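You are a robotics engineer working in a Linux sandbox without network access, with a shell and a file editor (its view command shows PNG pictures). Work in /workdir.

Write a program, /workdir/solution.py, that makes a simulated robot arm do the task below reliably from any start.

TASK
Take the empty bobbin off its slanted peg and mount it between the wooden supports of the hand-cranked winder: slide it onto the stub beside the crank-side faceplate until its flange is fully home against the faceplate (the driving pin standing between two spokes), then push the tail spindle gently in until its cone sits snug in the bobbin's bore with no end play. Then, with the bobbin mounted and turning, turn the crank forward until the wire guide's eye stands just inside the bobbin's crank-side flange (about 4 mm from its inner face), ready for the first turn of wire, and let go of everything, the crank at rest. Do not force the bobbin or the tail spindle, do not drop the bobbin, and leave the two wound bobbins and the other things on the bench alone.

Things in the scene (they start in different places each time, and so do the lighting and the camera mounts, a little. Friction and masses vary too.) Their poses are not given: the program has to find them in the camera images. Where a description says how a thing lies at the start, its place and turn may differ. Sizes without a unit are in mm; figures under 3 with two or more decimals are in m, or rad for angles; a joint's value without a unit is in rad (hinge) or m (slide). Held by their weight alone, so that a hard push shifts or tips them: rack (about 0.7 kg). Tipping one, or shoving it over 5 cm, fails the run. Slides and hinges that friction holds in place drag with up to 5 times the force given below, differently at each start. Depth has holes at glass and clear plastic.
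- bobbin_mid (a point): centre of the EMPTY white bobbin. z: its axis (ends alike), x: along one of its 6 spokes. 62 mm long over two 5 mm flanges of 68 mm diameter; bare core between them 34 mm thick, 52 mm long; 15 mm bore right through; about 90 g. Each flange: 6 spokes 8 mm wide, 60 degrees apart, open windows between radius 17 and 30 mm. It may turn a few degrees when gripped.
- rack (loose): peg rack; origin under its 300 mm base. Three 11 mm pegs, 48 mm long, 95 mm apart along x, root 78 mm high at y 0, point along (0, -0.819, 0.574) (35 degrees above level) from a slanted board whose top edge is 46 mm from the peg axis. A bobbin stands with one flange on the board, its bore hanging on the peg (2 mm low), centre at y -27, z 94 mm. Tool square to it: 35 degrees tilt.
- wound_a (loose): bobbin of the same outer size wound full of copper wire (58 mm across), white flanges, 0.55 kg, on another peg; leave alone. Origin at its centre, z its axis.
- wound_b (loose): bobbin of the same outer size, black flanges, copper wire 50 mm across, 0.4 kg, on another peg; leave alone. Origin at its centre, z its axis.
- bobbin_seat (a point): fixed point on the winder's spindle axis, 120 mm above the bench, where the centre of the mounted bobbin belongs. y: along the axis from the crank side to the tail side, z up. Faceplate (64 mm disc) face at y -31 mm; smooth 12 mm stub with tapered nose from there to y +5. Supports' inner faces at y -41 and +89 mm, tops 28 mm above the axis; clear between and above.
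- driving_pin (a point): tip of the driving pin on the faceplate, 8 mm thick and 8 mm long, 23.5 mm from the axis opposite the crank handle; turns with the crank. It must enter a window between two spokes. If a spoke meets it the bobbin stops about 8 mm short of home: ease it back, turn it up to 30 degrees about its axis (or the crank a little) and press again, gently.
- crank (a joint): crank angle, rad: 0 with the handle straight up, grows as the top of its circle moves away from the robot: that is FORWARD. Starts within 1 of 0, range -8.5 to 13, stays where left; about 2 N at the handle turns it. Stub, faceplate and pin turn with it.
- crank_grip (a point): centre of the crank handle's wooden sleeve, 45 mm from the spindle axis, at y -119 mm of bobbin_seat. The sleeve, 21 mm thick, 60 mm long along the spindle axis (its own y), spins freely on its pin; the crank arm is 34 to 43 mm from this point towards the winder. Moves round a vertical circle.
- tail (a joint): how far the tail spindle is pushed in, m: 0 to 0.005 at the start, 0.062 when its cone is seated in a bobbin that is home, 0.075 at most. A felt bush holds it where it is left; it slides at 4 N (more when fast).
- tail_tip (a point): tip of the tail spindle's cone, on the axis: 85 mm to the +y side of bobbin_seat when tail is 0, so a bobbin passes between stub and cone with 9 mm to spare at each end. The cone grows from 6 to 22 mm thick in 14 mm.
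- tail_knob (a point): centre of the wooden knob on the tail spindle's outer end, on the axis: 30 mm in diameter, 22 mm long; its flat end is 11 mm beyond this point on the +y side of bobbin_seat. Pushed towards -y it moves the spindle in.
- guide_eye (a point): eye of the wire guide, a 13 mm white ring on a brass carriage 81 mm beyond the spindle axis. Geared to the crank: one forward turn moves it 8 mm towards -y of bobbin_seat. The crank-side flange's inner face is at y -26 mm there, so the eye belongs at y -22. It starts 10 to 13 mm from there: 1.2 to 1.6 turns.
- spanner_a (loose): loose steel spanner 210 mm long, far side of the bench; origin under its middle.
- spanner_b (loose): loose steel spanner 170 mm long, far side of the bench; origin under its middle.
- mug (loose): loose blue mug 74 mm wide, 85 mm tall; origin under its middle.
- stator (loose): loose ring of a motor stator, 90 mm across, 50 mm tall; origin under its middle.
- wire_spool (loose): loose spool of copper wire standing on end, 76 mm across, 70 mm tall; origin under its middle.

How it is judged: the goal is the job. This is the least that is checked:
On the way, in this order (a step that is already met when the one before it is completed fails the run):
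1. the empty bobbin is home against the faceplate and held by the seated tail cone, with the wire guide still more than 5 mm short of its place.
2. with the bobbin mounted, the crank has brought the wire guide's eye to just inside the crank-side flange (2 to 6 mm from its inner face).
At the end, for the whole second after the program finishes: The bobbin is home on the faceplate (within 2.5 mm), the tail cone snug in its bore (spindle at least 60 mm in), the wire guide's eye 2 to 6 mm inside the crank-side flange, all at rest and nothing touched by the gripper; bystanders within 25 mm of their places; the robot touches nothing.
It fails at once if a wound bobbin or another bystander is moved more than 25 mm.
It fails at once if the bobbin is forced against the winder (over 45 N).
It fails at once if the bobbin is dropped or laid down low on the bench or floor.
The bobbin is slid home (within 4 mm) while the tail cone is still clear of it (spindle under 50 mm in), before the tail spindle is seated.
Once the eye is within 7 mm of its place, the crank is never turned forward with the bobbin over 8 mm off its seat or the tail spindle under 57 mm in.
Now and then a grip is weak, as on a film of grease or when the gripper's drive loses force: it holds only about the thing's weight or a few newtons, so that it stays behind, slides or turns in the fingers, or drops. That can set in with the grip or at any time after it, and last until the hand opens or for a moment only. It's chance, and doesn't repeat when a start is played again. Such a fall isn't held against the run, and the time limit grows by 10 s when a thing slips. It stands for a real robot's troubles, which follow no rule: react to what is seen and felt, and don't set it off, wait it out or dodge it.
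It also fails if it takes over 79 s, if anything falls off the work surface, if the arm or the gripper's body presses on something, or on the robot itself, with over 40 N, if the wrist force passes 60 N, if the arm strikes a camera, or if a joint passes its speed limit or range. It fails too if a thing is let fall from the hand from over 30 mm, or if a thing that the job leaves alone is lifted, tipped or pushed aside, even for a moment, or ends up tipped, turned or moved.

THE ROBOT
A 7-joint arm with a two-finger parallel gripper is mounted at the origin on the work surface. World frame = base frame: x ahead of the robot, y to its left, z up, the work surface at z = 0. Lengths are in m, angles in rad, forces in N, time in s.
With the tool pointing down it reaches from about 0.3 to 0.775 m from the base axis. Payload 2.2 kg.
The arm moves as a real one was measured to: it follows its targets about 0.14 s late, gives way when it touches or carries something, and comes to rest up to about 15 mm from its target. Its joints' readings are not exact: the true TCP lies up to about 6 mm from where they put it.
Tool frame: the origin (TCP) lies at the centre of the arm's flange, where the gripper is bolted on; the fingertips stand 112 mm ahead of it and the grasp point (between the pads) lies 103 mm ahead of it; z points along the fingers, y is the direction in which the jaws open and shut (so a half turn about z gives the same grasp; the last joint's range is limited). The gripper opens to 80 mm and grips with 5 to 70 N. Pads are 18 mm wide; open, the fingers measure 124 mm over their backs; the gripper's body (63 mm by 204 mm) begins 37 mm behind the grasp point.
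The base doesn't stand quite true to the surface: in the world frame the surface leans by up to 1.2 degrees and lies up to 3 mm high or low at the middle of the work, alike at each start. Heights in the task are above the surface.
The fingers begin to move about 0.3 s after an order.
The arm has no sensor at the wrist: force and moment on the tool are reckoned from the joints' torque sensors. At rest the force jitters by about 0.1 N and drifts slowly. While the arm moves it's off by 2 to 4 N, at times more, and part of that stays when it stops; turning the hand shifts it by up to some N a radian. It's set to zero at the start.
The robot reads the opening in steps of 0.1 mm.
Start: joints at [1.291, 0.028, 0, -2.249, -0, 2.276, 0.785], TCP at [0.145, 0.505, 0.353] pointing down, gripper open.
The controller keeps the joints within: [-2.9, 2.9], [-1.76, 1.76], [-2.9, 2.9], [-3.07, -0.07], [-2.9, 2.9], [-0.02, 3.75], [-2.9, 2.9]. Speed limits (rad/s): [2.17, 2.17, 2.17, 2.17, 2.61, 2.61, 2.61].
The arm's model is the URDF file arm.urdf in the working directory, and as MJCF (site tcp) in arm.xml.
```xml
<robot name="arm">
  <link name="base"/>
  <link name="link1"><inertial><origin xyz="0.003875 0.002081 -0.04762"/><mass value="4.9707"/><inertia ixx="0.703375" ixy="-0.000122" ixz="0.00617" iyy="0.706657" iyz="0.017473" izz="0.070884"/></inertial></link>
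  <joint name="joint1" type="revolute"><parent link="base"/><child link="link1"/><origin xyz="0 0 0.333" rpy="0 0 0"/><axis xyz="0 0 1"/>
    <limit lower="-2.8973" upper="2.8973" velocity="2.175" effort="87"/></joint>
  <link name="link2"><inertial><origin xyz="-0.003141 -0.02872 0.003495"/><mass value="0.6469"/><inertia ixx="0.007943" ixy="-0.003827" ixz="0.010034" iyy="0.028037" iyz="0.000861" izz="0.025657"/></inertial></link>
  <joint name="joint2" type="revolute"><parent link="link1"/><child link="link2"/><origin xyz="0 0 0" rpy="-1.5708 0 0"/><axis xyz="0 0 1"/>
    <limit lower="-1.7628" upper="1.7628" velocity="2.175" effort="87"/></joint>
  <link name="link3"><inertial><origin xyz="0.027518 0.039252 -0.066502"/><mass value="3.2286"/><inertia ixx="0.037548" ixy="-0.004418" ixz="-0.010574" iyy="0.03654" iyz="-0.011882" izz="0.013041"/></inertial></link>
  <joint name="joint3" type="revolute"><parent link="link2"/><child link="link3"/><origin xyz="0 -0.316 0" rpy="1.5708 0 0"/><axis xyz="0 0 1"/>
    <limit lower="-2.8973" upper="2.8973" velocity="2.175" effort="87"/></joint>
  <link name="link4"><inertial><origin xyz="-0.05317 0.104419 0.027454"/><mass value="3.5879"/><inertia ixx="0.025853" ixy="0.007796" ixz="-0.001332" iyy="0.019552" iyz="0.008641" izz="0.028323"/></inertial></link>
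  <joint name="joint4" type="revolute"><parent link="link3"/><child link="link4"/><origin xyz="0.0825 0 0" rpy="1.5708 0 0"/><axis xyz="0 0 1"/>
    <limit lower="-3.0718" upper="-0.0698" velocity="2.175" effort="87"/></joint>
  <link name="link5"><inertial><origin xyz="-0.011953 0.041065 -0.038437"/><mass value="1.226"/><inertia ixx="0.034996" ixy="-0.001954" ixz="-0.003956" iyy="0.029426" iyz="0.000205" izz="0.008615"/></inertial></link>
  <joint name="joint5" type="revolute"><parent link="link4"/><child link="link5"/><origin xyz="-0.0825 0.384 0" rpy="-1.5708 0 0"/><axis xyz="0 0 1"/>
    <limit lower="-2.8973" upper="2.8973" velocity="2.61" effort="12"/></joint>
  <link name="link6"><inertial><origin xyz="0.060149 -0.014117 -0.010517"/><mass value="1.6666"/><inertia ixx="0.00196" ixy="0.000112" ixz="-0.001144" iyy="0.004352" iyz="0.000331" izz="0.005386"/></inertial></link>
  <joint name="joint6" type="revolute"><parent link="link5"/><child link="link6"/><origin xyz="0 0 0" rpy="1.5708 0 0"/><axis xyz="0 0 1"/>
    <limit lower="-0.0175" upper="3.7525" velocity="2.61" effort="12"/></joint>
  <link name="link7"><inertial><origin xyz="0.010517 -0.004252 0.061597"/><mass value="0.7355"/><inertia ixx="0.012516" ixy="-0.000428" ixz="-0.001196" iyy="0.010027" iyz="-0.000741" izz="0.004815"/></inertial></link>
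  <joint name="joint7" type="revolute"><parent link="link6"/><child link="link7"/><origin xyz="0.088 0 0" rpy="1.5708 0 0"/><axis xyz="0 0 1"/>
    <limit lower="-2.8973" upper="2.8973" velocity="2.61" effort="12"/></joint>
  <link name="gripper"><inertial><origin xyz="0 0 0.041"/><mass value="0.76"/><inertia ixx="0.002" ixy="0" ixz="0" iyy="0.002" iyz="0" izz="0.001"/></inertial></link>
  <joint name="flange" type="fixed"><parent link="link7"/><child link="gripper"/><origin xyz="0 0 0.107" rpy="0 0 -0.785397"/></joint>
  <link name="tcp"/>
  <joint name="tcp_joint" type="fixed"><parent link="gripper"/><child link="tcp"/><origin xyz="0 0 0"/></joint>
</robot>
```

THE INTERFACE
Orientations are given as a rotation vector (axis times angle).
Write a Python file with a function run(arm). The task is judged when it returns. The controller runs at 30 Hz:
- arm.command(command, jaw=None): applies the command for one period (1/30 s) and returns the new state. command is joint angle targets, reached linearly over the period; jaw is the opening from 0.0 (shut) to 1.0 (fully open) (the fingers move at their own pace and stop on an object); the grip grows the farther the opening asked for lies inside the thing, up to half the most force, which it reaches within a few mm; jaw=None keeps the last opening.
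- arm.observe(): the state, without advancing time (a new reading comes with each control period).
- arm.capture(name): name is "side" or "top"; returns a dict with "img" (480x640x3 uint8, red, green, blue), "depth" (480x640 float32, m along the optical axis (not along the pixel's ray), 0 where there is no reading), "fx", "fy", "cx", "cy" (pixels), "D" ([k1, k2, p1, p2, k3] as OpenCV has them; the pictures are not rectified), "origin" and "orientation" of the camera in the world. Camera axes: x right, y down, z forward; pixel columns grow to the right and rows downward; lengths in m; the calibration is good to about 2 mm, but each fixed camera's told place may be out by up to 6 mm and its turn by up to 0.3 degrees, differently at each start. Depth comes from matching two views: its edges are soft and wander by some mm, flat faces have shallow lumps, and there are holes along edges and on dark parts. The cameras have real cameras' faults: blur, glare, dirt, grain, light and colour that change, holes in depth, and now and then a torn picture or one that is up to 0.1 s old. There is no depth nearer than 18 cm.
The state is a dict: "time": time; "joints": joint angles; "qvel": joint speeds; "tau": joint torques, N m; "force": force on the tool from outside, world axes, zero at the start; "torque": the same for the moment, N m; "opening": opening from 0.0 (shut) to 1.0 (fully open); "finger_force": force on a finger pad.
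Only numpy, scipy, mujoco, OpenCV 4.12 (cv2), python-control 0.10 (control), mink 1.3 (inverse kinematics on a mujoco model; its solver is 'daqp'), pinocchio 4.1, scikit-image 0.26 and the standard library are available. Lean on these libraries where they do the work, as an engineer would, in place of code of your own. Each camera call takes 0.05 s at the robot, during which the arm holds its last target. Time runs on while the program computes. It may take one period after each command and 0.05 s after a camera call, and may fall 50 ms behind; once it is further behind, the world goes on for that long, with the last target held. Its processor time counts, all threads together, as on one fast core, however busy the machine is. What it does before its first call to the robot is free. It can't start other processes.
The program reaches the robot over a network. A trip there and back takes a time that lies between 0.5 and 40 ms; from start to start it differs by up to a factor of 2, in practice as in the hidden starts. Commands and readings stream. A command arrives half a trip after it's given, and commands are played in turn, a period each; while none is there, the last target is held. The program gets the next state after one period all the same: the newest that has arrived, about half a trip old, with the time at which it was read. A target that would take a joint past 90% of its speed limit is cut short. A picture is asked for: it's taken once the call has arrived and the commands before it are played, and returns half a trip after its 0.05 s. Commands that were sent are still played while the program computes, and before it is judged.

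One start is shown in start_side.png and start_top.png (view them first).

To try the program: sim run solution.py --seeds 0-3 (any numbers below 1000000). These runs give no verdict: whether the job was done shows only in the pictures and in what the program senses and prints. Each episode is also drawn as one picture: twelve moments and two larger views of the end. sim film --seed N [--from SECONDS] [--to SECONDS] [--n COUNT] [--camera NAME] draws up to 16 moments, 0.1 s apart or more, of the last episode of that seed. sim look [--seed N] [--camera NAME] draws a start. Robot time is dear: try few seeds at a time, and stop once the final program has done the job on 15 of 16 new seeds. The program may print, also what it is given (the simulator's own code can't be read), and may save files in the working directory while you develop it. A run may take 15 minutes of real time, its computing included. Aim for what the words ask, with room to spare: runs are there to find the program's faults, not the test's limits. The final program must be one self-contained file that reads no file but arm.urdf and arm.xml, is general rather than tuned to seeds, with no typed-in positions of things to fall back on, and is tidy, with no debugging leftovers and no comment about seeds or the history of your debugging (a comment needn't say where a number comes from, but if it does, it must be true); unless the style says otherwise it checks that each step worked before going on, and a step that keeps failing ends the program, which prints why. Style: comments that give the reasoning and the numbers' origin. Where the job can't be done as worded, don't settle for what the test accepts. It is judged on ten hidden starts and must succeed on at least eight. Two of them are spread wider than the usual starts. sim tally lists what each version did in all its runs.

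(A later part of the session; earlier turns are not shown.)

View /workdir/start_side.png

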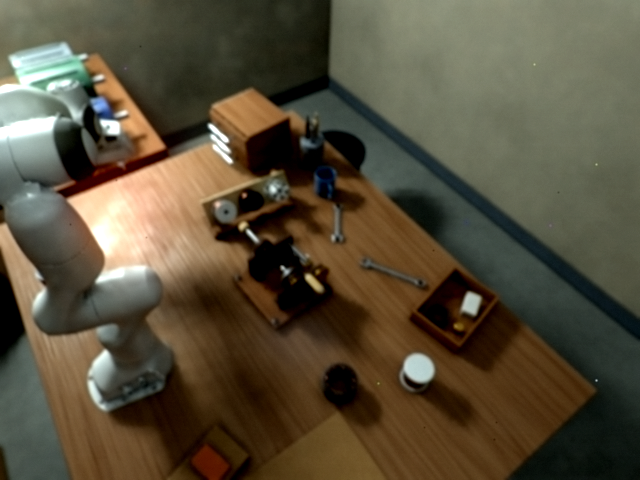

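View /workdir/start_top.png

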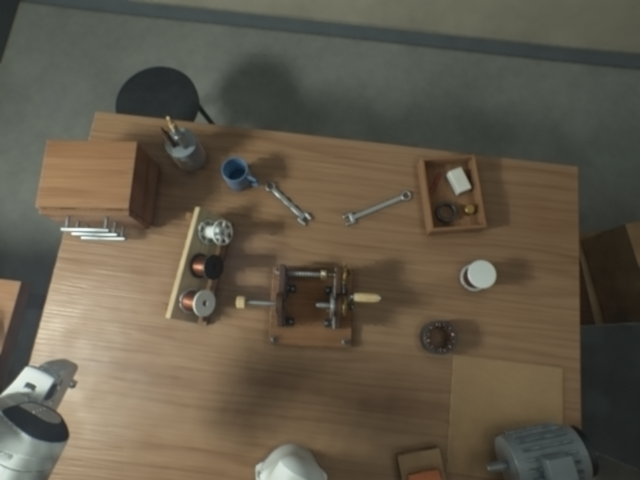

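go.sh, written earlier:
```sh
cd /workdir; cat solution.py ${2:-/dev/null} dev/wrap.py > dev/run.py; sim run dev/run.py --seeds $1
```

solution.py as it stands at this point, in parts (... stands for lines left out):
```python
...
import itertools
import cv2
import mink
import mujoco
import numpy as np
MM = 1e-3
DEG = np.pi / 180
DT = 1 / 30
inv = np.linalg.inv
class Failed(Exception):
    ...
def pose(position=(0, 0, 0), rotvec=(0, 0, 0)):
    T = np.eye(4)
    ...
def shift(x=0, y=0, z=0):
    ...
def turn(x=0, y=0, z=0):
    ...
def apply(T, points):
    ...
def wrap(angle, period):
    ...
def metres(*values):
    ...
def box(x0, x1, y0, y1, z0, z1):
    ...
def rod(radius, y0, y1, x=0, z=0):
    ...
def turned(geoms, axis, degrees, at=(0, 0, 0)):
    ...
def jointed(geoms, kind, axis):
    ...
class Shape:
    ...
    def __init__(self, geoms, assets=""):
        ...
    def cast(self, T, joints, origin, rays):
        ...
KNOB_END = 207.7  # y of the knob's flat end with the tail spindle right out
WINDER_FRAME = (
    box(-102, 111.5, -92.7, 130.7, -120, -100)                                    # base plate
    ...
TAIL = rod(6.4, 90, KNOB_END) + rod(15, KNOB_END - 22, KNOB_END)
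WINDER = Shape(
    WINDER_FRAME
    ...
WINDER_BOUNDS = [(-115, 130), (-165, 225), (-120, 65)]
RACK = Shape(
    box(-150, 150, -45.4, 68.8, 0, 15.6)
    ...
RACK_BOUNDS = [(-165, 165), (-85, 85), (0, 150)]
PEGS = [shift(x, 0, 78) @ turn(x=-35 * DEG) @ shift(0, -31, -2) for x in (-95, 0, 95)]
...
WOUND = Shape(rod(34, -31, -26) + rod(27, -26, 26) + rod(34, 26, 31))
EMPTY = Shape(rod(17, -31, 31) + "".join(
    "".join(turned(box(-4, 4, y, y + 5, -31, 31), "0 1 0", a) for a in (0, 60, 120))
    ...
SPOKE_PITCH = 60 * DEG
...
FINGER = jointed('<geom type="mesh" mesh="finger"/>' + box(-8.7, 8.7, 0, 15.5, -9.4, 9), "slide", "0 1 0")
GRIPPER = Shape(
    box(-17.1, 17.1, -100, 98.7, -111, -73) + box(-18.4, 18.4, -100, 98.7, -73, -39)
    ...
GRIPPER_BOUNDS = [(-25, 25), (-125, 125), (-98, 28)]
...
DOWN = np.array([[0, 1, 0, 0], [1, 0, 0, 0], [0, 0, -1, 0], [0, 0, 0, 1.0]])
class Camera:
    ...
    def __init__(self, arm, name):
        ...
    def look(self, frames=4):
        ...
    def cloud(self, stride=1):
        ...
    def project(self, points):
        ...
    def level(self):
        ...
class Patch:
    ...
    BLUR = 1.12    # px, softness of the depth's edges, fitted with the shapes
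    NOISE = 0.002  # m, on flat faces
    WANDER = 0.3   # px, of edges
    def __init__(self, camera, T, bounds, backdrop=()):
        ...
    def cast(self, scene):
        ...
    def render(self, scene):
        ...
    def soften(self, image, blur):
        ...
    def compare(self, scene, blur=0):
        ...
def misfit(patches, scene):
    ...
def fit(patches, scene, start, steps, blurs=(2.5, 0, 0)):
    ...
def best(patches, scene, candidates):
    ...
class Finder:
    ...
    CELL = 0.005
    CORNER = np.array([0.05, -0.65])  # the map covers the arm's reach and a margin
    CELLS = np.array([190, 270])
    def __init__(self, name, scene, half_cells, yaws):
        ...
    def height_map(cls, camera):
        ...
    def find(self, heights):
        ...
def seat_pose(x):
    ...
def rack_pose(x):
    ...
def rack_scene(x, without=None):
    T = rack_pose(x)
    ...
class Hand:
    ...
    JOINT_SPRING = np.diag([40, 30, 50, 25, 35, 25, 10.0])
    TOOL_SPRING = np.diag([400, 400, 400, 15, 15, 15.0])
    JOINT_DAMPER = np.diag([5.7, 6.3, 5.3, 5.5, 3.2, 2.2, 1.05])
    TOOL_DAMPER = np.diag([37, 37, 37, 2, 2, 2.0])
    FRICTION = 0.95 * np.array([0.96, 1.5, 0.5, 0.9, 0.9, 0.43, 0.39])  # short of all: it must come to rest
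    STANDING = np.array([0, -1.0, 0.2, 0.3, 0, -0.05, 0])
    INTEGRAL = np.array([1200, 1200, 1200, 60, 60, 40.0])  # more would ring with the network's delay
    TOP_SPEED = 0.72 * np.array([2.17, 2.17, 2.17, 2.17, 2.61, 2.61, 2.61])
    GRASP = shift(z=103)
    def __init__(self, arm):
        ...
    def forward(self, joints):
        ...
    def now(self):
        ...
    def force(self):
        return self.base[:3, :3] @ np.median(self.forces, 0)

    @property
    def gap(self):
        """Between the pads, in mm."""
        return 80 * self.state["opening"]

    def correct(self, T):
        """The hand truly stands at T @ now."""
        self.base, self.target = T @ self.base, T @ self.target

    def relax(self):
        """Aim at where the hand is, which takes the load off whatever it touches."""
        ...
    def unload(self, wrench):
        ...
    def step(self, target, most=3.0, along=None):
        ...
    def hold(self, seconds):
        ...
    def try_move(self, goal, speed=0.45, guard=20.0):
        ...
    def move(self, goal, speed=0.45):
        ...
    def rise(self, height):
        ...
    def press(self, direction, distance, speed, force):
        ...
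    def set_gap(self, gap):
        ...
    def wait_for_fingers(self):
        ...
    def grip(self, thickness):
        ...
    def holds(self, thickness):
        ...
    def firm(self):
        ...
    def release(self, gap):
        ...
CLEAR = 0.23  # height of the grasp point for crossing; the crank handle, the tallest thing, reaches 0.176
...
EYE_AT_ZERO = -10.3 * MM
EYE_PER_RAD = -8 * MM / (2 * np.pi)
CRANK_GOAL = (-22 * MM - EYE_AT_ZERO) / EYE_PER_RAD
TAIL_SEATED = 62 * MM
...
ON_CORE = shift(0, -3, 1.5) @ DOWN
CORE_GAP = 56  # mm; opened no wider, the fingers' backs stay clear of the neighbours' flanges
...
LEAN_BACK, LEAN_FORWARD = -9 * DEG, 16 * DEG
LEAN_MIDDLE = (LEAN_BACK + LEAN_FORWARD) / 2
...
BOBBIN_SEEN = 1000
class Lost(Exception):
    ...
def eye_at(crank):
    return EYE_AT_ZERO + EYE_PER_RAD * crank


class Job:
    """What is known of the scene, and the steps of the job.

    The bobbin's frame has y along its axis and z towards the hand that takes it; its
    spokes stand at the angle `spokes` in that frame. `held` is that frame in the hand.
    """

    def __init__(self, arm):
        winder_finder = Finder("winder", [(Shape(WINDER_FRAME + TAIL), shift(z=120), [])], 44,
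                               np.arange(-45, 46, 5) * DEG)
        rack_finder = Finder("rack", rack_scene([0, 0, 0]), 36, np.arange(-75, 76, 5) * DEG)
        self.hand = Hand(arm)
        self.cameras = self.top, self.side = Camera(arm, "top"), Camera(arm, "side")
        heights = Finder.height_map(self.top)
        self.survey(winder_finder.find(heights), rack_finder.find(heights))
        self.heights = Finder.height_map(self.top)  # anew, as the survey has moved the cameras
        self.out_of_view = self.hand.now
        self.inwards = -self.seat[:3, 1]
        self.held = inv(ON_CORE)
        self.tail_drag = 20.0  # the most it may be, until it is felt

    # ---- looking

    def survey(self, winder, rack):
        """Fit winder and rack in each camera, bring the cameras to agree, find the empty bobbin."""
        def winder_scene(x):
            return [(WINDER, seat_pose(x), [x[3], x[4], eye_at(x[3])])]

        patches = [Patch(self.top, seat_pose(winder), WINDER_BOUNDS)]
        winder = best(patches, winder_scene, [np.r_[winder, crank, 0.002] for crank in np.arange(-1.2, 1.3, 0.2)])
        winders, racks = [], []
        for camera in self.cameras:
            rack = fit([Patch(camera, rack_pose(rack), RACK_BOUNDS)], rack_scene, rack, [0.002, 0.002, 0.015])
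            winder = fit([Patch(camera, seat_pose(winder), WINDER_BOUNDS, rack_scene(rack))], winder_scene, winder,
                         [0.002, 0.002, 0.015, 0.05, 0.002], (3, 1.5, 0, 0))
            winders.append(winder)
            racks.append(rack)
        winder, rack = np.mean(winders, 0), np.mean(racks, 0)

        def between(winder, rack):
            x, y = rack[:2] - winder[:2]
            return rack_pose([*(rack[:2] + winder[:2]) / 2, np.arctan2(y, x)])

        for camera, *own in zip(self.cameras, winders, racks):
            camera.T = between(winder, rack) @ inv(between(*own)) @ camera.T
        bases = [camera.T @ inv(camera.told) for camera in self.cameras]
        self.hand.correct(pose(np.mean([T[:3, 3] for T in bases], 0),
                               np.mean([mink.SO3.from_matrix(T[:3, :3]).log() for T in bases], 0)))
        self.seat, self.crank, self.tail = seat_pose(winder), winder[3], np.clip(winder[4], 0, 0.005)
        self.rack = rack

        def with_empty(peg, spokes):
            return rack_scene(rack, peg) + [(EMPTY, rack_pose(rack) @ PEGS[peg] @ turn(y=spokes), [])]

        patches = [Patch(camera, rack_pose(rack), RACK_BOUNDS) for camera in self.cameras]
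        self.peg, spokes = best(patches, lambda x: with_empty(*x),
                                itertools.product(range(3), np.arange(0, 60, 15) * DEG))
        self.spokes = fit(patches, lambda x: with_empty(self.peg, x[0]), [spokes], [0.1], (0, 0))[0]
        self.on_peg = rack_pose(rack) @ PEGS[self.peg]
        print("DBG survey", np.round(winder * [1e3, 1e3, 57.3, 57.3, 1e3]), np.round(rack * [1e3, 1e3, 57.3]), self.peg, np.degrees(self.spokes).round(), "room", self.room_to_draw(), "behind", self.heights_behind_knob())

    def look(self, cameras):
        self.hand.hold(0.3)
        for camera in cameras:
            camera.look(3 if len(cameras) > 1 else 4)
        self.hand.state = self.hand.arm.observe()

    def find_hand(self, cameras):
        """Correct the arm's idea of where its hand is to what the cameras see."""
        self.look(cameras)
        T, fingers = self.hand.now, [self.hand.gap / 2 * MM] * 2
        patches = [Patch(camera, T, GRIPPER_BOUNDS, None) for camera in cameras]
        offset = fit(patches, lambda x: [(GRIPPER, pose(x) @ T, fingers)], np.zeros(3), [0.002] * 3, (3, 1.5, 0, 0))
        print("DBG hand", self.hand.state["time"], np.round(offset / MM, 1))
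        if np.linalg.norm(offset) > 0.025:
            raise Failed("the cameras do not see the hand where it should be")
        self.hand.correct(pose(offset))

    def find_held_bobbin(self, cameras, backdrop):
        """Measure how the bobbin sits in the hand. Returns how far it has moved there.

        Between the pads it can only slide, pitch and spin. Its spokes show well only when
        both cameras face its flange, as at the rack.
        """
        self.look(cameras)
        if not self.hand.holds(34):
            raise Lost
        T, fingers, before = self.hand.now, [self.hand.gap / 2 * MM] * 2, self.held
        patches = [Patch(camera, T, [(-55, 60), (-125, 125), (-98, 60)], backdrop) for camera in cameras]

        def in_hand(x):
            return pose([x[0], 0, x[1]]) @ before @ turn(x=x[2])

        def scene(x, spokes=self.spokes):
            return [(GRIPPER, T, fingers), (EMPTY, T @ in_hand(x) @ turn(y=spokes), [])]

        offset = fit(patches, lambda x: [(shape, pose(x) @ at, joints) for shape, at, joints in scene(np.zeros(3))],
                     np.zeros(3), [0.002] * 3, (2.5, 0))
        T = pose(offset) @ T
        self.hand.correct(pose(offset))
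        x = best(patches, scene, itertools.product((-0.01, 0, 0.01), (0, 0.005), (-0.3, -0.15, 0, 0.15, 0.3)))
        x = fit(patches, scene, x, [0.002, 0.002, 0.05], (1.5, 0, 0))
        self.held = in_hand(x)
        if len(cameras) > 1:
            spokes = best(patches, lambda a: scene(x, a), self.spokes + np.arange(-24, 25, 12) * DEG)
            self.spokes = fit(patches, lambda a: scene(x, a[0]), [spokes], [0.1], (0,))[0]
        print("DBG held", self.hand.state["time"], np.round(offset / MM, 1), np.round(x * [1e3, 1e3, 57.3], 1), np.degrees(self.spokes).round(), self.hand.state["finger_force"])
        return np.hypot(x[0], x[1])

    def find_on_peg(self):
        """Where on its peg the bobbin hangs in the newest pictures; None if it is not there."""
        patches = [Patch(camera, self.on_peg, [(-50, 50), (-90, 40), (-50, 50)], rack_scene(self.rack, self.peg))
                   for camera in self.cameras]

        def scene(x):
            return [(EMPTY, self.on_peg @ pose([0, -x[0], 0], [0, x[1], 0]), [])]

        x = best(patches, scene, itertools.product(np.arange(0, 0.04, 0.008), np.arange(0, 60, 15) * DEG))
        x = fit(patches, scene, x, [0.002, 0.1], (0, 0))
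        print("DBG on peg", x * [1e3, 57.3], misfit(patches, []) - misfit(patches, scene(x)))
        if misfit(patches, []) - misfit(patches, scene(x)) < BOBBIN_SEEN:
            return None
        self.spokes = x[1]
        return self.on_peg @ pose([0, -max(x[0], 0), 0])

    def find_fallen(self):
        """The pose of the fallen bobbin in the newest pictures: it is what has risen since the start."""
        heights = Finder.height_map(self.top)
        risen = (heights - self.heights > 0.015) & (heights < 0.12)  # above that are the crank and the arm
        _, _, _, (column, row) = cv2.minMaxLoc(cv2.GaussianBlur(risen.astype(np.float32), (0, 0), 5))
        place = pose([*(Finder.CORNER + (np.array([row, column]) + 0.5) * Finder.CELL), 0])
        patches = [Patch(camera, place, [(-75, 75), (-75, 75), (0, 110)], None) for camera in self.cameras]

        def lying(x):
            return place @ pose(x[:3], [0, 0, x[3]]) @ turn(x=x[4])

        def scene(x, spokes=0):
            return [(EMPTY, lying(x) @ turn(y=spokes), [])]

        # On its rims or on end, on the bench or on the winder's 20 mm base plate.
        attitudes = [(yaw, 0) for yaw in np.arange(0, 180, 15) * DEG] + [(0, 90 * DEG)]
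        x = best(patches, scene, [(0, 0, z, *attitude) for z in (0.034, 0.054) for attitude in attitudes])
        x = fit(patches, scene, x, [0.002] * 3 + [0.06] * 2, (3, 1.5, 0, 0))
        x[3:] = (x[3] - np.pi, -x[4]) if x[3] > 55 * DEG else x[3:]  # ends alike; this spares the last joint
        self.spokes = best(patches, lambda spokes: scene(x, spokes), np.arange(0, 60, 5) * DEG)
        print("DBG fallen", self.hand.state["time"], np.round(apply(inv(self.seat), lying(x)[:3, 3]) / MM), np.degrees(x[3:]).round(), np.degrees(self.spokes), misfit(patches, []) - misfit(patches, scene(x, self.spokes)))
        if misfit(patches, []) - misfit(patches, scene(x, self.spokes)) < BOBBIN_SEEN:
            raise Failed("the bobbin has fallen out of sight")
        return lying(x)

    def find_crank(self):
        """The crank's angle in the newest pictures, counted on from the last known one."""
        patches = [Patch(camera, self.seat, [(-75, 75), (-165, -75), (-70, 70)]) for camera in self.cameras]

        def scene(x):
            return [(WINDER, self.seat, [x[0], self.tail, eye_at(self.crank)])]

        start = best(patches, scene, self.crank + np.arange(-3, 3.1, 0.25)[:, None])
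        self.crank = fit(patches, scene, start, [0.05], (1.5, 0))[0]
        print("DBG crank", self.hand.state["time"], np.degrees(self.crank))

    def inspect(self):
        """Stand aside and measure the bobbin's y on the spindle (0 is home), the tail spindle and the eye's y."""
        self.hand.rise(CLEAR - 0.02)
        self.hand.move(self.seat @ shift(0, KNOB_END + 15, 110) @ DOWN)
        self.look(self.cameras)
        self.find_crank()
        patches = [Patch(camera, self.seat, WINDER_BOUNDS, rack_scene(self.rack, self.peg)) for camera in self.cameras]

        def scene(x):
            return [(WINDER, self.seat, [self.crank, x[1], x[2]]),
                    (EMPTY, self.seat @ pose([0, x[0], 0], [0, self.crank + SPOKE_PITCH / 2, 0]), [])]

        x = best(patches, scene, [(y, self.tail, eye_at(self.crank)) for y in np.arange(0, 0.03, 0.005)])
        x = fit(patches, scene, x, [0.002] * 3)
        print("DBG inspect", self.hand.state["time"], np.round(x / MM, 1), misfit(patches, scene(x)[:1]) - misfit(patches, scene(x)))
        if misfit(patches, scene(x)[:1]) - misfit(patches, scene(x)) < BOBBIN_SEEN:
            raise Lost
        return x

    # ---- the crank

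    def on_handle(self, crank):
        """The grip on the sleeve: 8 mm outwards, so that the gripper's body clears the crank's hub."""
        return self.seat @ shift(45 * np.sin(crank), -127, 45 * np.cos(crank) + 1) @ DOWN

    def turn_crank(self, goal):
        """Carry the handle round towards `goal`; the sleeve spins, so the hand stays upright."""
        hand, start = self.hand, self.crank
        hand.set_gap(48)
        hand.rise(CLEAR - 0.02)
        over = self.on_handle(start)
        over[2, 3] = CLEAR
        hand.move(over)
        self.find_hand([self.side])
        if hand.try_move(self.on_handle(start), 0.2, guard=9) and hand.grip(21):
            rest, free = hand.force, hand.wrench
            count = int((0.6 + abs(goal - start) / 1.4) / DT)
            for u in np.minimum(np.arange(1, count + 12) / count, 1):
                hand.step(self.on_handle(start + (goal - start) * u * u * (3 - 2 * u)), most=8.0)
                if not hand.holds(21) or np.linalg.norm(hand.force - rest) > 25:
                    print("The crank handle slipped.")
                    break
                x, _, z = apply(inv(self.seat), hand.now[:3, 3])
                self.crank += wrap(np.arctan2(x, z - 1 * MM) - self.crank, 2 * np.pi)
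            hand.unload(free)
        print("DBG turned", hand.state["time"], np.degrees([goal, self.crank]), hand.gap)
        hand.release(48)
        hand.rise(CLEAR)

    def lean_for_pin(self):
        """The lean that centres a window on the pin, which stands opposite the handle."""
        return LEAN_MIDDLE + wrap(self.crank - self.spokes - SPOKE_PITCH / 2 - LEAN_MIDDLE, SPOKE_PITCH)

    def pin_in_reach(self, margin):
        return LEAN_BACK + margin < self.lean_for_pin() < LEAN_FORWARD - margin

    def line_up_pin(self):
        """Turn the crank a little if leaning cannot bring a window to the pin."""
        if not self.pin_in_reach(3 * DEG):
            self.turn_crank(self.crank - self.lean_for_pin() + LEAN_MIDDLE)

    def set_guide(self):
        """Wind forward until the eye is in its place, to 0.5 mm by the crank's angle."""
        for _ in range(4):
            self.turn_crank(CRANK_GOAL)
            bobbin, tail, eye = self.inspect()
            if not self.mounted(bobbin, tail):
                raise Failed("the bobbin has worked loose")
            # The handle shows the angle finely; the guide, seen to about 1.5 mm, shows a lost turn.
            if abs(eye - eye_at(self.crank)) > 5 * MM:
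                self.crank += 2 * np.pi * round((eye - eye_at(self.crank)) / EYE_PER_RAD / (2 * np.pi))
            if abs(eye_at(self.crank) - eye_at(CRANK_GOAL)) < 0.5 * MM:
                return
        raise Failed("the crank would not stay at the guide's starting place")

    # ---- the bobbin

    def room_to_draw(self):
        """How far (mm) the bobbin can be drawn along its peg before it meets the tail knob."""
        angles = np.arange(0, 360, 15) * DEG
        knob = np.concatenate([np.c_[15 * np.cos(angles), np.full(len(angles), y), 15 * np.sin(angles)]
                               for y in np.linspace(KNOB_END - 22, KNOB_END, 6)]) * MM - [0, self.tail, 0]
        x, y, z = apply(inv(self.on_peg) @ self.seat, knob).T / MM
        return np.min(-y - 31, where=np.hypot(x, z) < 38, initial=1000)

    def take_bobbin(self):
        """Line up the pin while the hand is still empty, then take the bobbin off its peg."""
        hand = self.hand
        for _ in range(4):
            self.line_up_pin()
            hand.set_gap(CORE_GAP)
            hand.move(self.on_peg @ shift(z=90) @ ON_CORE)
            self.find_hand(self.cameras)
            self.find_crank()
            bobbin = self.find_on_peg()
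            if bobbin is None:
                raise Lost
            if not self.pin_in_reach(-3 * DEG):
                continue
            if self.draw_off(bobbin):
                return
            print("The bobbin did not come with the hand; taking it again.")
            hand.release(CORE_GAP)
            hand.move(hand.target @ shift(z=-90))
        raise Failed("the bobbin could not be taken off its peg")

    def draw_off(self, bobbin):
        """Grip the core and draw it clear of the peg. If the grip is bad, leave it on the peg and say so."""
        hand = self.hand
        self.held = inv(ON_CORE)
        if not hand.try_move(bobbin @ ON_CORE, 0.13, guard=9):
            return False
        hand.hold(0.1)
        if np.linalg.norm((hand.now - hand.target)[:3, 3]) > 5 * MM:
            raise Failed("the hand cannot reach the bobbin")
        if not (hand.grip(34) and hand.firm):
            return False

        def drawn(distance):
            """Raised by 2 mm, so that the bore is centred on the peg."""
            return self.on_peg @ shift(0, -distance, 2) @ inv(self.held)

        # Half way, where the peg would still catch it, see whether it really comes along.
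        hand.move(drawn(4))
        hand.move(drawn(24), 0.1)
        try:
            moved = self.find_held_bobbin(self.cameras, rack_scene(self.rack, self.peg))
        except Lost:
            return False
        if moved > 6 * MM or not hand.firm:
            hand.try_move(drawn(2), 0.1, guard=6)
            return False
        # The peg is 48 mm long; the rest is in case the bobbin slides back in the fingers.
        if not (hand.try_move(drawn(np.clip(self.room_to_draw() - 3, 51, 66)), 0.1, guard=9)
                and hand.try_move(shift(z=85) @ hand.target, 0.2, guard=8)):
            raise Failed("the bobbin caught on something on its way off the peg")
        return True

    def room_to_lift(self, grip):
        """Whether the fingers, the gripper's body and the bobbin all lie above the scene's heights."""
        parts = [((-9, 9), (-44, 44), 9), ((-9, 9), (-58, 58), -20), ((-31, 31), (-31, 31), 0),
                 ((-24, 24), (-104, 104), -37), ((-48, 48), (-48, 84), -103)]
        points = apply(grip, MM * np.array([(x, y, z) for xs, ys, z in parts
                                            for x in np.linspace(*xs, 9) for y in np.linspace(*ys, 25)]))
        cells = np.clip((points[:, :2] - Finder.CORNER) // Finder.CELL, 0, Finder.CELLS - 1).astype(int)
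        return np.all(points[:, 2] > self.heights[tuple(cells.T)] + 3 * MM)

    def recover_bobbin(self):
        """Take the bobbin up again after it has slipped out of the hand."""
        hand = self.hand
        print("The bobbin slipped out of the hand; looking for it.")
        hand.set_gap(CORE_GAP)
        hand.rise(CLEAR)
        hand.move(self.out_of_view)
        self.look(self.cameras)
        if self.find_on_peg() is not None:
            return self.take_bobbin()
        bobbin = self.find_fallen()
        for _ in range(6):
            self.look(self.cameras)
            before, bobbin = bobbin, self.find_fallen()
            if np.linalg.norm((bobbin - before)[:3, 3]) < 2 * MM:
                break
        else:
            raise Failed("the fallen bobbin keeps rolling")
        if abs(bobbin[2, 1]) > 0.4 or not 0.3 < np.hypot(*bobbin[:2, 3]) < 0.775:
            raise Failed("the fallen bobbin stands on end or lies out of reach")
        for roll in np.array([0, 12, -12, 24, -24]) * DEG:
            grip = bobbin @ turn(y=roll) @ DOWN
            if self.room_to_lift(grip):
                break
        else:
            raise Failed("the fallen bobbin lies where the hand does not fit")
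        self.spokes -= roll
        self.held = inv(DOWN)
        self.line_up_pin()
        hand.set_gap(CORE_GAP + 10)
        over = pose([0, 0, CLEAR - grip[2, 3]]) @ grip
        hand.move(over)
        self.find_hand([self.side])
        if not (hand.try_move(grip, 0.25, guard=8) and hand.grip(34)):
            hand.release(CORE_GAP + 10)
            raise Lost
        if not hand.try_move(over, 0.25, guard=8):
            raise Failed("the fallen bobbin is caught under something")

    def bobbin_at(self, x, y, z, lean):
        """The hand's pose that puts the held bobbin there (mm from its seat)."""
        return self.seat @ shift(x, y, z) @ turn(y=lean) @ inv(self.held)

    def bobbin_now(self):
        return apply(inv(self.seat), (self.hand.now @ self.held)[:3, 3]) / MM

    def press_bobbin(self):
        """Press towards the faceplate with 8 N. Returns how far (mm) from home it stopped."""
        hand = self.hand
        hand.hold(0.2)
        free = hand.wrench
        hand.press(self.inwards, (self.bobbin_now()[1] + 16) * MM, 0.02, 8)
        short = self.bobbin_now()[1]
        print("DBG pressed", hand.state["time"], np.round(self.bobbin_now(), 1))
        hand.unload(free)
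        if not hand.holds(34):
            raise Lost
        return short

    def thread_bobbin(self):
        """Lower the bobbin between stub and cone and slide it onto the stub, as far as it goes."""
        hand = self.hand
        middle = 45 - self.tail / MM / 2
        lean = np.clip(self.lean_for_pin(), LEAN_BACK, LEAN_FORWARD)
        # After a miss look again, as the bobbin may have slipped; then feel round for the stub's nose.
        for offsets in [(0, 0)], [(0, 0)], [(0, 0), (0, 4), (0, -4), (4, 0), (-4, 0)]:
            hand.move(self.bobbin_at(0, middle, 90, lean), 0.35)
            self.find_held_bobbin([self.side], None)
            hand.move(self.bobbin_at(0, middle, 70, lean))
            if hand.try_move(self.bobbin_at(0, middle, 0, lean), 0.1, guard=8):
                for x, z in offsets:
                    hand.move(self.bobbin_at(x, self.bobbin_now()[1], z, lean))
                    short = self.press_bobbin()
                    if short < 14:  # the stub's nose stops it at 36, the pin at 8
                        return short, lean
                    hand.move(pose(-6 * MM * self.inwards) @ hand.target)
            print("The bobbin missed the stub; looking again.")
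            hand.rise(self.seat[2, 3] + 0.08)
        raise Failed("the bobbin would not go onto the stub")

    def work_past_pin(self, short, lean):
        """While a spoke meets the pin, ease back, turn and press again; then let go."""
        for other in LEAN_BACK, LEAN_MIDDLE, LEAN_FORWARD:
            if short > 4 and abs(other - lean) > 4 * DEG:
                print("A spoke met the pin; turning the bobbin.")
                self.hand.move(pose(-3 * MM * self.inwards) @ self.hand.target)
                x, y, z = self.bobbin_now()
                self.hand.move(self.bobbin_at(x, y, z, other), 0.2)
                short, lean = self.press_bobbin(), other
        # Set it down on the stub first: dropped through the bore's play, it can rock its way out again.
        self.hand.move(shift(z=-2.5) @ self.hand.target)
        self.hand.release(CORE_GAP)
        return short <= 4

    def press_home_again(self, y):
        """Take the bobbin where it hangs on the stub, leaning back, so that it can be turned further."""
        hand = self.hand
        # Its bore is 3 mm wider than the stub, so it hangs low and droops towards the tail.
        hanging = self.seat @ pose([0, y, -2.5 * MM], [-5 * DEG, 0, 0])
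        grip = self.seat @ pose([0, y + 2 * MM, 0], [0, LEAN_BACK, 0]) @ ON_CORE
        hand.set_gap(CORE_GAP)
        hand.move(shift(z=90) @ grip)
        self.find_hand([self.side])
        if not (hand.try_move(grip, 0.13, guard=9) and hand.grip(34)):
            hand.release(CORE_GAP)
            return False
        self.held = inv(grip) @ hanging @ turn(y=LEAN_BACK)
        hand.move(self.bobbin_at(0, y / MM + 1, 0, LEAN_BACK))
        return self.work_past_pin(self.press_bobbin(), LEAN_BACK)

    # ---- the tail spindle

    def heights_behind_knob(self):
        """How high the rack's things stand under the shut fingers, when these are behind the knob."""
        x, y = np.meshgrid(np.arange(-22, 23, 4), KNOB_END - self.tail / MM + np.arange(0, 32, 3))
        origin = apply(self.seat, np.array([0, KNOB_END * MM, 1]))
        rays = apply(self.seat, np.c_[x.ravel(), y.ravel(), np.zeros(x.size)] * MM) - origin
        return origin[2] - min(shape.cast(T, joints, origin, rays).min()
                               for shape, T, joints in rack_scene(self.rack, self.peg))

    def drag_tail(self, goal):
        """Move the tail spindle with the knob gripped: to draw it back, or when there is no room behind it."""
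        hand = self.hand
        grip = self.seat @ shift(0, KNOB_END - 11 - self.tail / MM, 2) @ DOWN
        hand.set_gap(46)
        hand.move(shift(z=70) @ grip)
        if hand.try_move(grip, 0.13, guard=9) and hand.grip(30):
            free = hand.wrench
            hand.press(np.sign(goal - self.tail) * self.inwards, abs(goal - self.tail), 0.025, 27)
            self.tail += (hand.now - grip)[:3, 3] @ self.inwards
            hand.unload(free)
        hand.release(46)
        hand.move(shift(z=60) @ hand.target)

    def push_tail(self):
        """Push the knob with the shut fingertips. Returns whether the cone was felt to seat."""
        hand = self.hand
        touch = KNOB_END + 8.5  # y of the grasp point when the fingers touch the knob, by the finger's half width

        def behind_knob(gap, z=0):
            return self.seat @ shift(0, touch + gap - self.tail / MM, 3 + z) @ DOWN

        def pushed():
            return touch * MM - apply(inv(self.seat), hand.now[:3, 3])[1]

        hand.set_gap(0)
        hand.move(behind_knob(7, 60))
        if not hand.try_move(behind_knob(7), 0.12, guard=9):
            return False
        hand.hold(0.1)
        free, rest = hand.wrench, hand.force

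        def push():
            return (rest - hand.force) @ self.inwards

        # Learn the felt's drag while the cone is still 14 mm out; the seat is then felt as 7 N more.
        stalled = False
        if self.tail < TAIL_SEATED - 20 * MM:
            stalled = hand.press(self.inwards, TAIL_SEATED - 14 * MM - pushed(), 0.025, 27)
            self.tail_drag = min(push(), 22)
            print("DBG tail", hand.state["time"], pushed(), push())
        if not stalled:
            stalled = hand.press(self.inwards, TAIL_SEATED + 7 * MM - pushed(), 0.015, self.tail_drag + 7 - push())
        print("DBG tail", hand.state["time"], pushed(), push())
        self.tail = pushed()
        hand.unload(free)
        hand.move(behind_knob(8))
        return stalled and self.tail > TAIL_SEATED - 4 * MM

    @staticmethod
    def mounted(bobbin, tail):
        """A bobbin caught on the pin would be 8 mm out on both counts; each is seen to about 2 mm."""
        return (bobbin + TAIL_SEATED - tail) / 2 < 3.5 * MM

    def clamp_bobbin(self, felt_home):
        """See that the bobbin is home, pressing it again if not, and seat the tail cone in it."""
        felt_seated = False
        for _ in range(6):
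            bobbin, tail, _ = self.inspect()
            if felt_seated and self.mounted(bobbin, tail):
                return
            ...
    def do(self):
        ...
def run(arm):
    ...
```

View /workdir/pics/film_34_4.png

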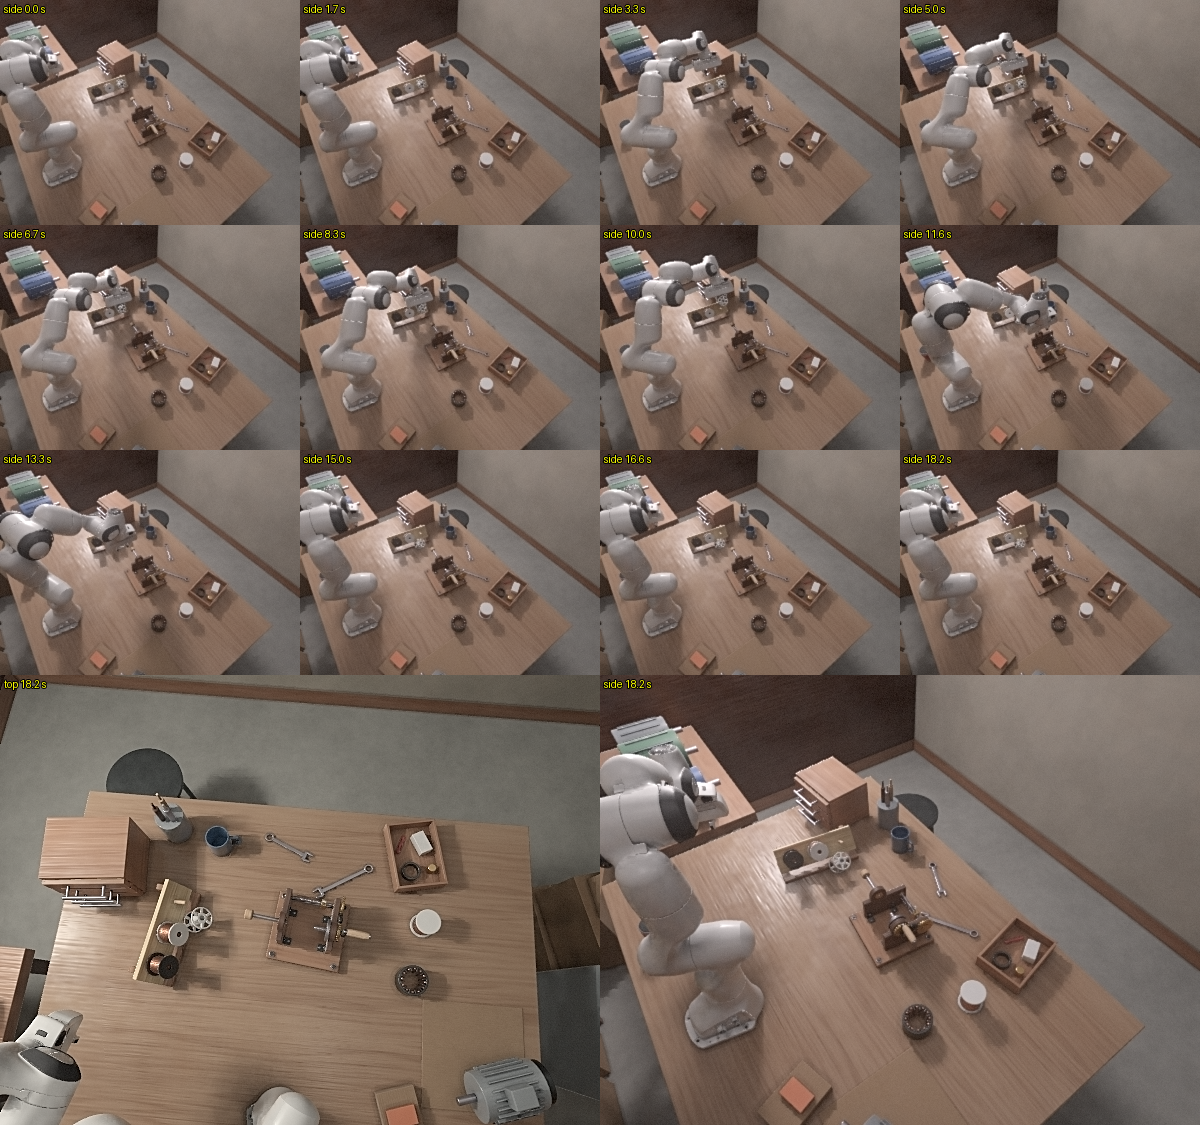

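```bash
cd /workdir; sed -i 's/^DROP=.*/DROP=15/' dev/f_drop.py; bash dev/go.sh 4 dev/f_drop.py; sed -i 's/^DROP=.*/DROP=62/' dev/f_drop.py; bash dev/go.sh 8 dev/f_drop.py
```

```text
seed 4: ran (17.71 s, 1.43 s of it while the program computed)
  peaks (forces smoothed over 0.04 s; joint_speed as a share of its limit): {'wrist_N': 2.48, 'joint_speed': 0.67}
  printed:
    DBG survey [516. -57.  -7.  -3.   0.] [472. 381.  -8.] 2 31.0 room 1000.0 behind -inf
    DBG hand 3.8 [-6.5  2.  -5.1]
    DBG crank 3.8 -2.682024166580506
    DBG on peg [ 0.80029182 32.30625746] 3211.149420815271
    DBG held 7.3 [-0.1  0.9  0.1] [-0.8  1.6 -0.8] 30.0 34.90081916330382
    The bobbin slipped out of the hand; looking for it.
    DBG on peg [-13.05416348  -1.3897135 ] -1794.28927765244
    DBG fallen 15.225 [260. 242. -87.] [-17.  -1.] 0.0 2903.9327710902053
    DBG fallen 16.2417 [260. 242. -88.] [-18.  -0.] 5.0 2805.735756327001
    Stopped: the fallen bobbin stands on end or lies out of reach
    log 305311 end 16.4
seed 4 drawn, picture: /workdir/pics/film_35_4.png
1 run
seed 8: ran (23.95 s, 1.31 s of it while the program computed)
  peaks (forces smoothed over 0.04 s; joint_speed as a share of its limit): {'wrist_N': 2.4, 'joint_speed': 0.5}
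  printed:
    DBG survey [ 477. -137.    5.  -52.    4.] [527. 246.  -8.] 2 32.0 room 1000.0 behind -inf
    DBG hand 4.1833 [-3.2 -2.7 -2.6]
    DBG crank 4.1833 -52.81435034401232
    DBG on peg [-0.8485112  31.33268175] 3432.885419751012
    DBG held 7.5833 [0.7 0.4 0.1] [1.6 1.8 0.8] 30.0 34.94154706480913
    DBG held 11.4083 [1.8 1.4 5.4] [-0.2  2.8  1.4] 30.0 34.94085404206999
    DBG pressed 16.7083 [ -0.6 -16.1   0. ]
    The bobbin slipped out of the hand; looking for it.
    DBG on peg [-12.48904376  53.11659969] -1924.4066705521404
    DBG fallen 21.5167 [-23.   2. -67.] [25. -1.] 29.999999999999996 2544.536203251284
    DBG fallen 22.5 [-22.   2. -66.] [25. -2.] 35.0 2512.8822778682793
    Stopped: the fallen bobbin lies where the hand does not fit
    log 336277 end 22.6417
seed 8 drawn, picture: /workdir/pics/film_36_8.png
1 run
```

```bash
cd /workdir; python - <<'E'
exec(open('dev/ed.py').read())
rep('''        if abs(bobbin[2, 1]) > 0.4 or not 0.3 < np.hypot(*bobbin[:2, 3]) < 0.775:
            raise Failed("the fallen bobbin stands on end or lies out of reach")
        for roll in np.array([0, 12, -12, 24, -24]) * DEG:
            grip = bobbin @ turn(y=roll) @ DOWN
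            if self.room_to_lift(grip):
                break
        else:
            raise Failed("the fallen bobbin lies where the hand does not fit")
''','''        if abs(bobbin[2, 1]) > 0.4:
            raise Failed("the fallen bobbin stands on end, where its core cannot be gripped")
        for roll in np.array([0, 10, -10, 20, -20, 30, -30]) * DEG:
            grip = bobbin @ turn(y=roll) @ DOWN
            if hand.can_reach(grip) and self.room_to_lift(grip):
                break
        else:
            raise Failed("the fallen bobbin lies out of reach, or where the hand does not fit")
''')
rep('''        over = pose([0, 0, CLEAR - grip[2, 3]]) @ grip
        hand.move(over)
''','''        over = pose([0, 0, CLEAR + 0.03 - grip[2, 3]]) @ grip  # high enough for the bobbin to clear the crank
        hand.move(over)
''')
rep('''    def correct(self, T):''','''    @staticmethod
    def can_reach(T):
        """Judged by the wrist, 210 mm behind the grasp point: its distance from the base axis and the shoulder."""
        wrist = (T @ shift(z=-210))[:3, 3]
        return np.hypot(*wrist[:2]) > 0.36 and np.linalg.norm(wrist - [0, 0, 0.333]) < 0.775

    def correct(self, T):''')
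save()
E
sed -i 's/^DROP=.*/DROP=15/' dev/f_drop.py; bash dev/go.sh 4 dev/f_drop.py; bash dev/go.sh 6 dev/f_drop.py
```

```text
seed 4: ran (60.41 s, 2.48 s of it while the program computed)
  peaks (forces smoothed over 0.04 s; joint_speed as a share of its limit): {'wrist_N': 20.54, 'joint_speed': 0.67}
  printed:
    DBG survey [516. -57.  -7.  -3.   1.] [472. 381.  -8.] 2 32.0 room 1000.0 behind -inf
    DBG hand 4.1167 [-6.6  1.7 -5.1]
    DBG crank 4.1167 -1.8891153811944406
    DBG on peg [ 0.8501961  31.45967614] 3207.2141840867125
    DBG held 7.5833 [0.  1.2 0. ] [-0.2  2.  -0.1] 30.0 34.8904451681301
    The bobbin slipped out of the hand; looking for it.
    DBG on peg [-13.99998909   7.93182028] -1707.67934989439
    DBG fallen 15.25 [114. 248. -87.] [-48.   0.] 35.0 3247.7282129464074
    DBG fallen 16.2 [114. 247. -87.] [-49.  -0.] 25.0 3305.3843692948276
    DBG hand 19.4833 [0.3 1.1 0.2]
    DBG held 25.675 [ 0.6 -1.5  4.7] [1.3 1.3 3.5] 25.0 34.9755419336725
    DBG pressed 30.4583 [-0.   0.3  0.1]
    DBG crank 34.4583 -2.1131855297493845
    DBG inspect 34.4583 [ 2.1  0.8 -8.9] 3164.2680991594098
    DBG tail 39.025 0.04884479574258371 13.228355208960707
    DBG tail 40.2917 0.06251888931769922 21.020213671115034
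    DBG crank 42.9 -2.254015828253724
    DBG inspect 42.9 [ 0.7 62.3 -8.8] 3126.7661804044074
    DBG hand 45.3083 [ 2.3  0.6 -2.1]
    DBG turned 54.5083 [526.5        526.06947086] 20.114285714285714
    DBG crank 58.7417 526.4166825322696
    DBG inspect 58.7417 [  0.9  62.3 -22. ] 3095.6955450271907
    The bobbin is mounted and the wire guide stands at its start.
    log 305311 end 59.05
seed 4 drawn, picture: /workdir/pics/film_37_4.png
1 run
seed 6: ran (27.82 s, 1.52 s of it while the program computed)
  peaks (forces smoothed over 0.04 s; joint_speed as a share of its limit): {'wrist_N': 3.21, 'joint_speed': 0.56}
  printed:
    DBG survey [536. -80.  -2.  44.   1.] [482. 383.   3.] 2 30.0 room 1000.0 behind -inf
    DBG hand 5.1833 [2.  6.1 2.1]
    DBG turned 8.1167 [63.16315931 62.5225586 ] 20.114285714285714
    DBG hand 13.0417 [-5.4 -3.9 -4.5]
    DBG crank 13.0417 61.5575541483992
    DBG on peg [ 0.27395153 30.31329855] 3196.8151797920173
    DBG held 16.45 [-0.4  0.8  0.6] [1.4 3.5 1.1] 30.0 34.87301717279479
    The bobbin slipped out of the hand; looking for it.
    DBG on peg [-13.50857719  27.9110726 ] -1681.1378179586118
    DBG fallen 24.45 [ 30. 213. -85.] [-63.  -8.] 10.0 1961.6522047289477
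    DBG fallen 25.3667 [ 31. 214. -87.] [-63.  -4.] 29.999999999999996 1945.1408136738346
    DBG fallen 26.2833 [ 31. 215. -88.] [-64.  -4.] 20.0 1955.4580403382083
    Stopped: the fallen bobbin lies out of reach, or where the hand does not fit
    log 341464 end 26.5083
seed 6 drawn, picture: /workdir/pics/film_38_6.png
1 run
```

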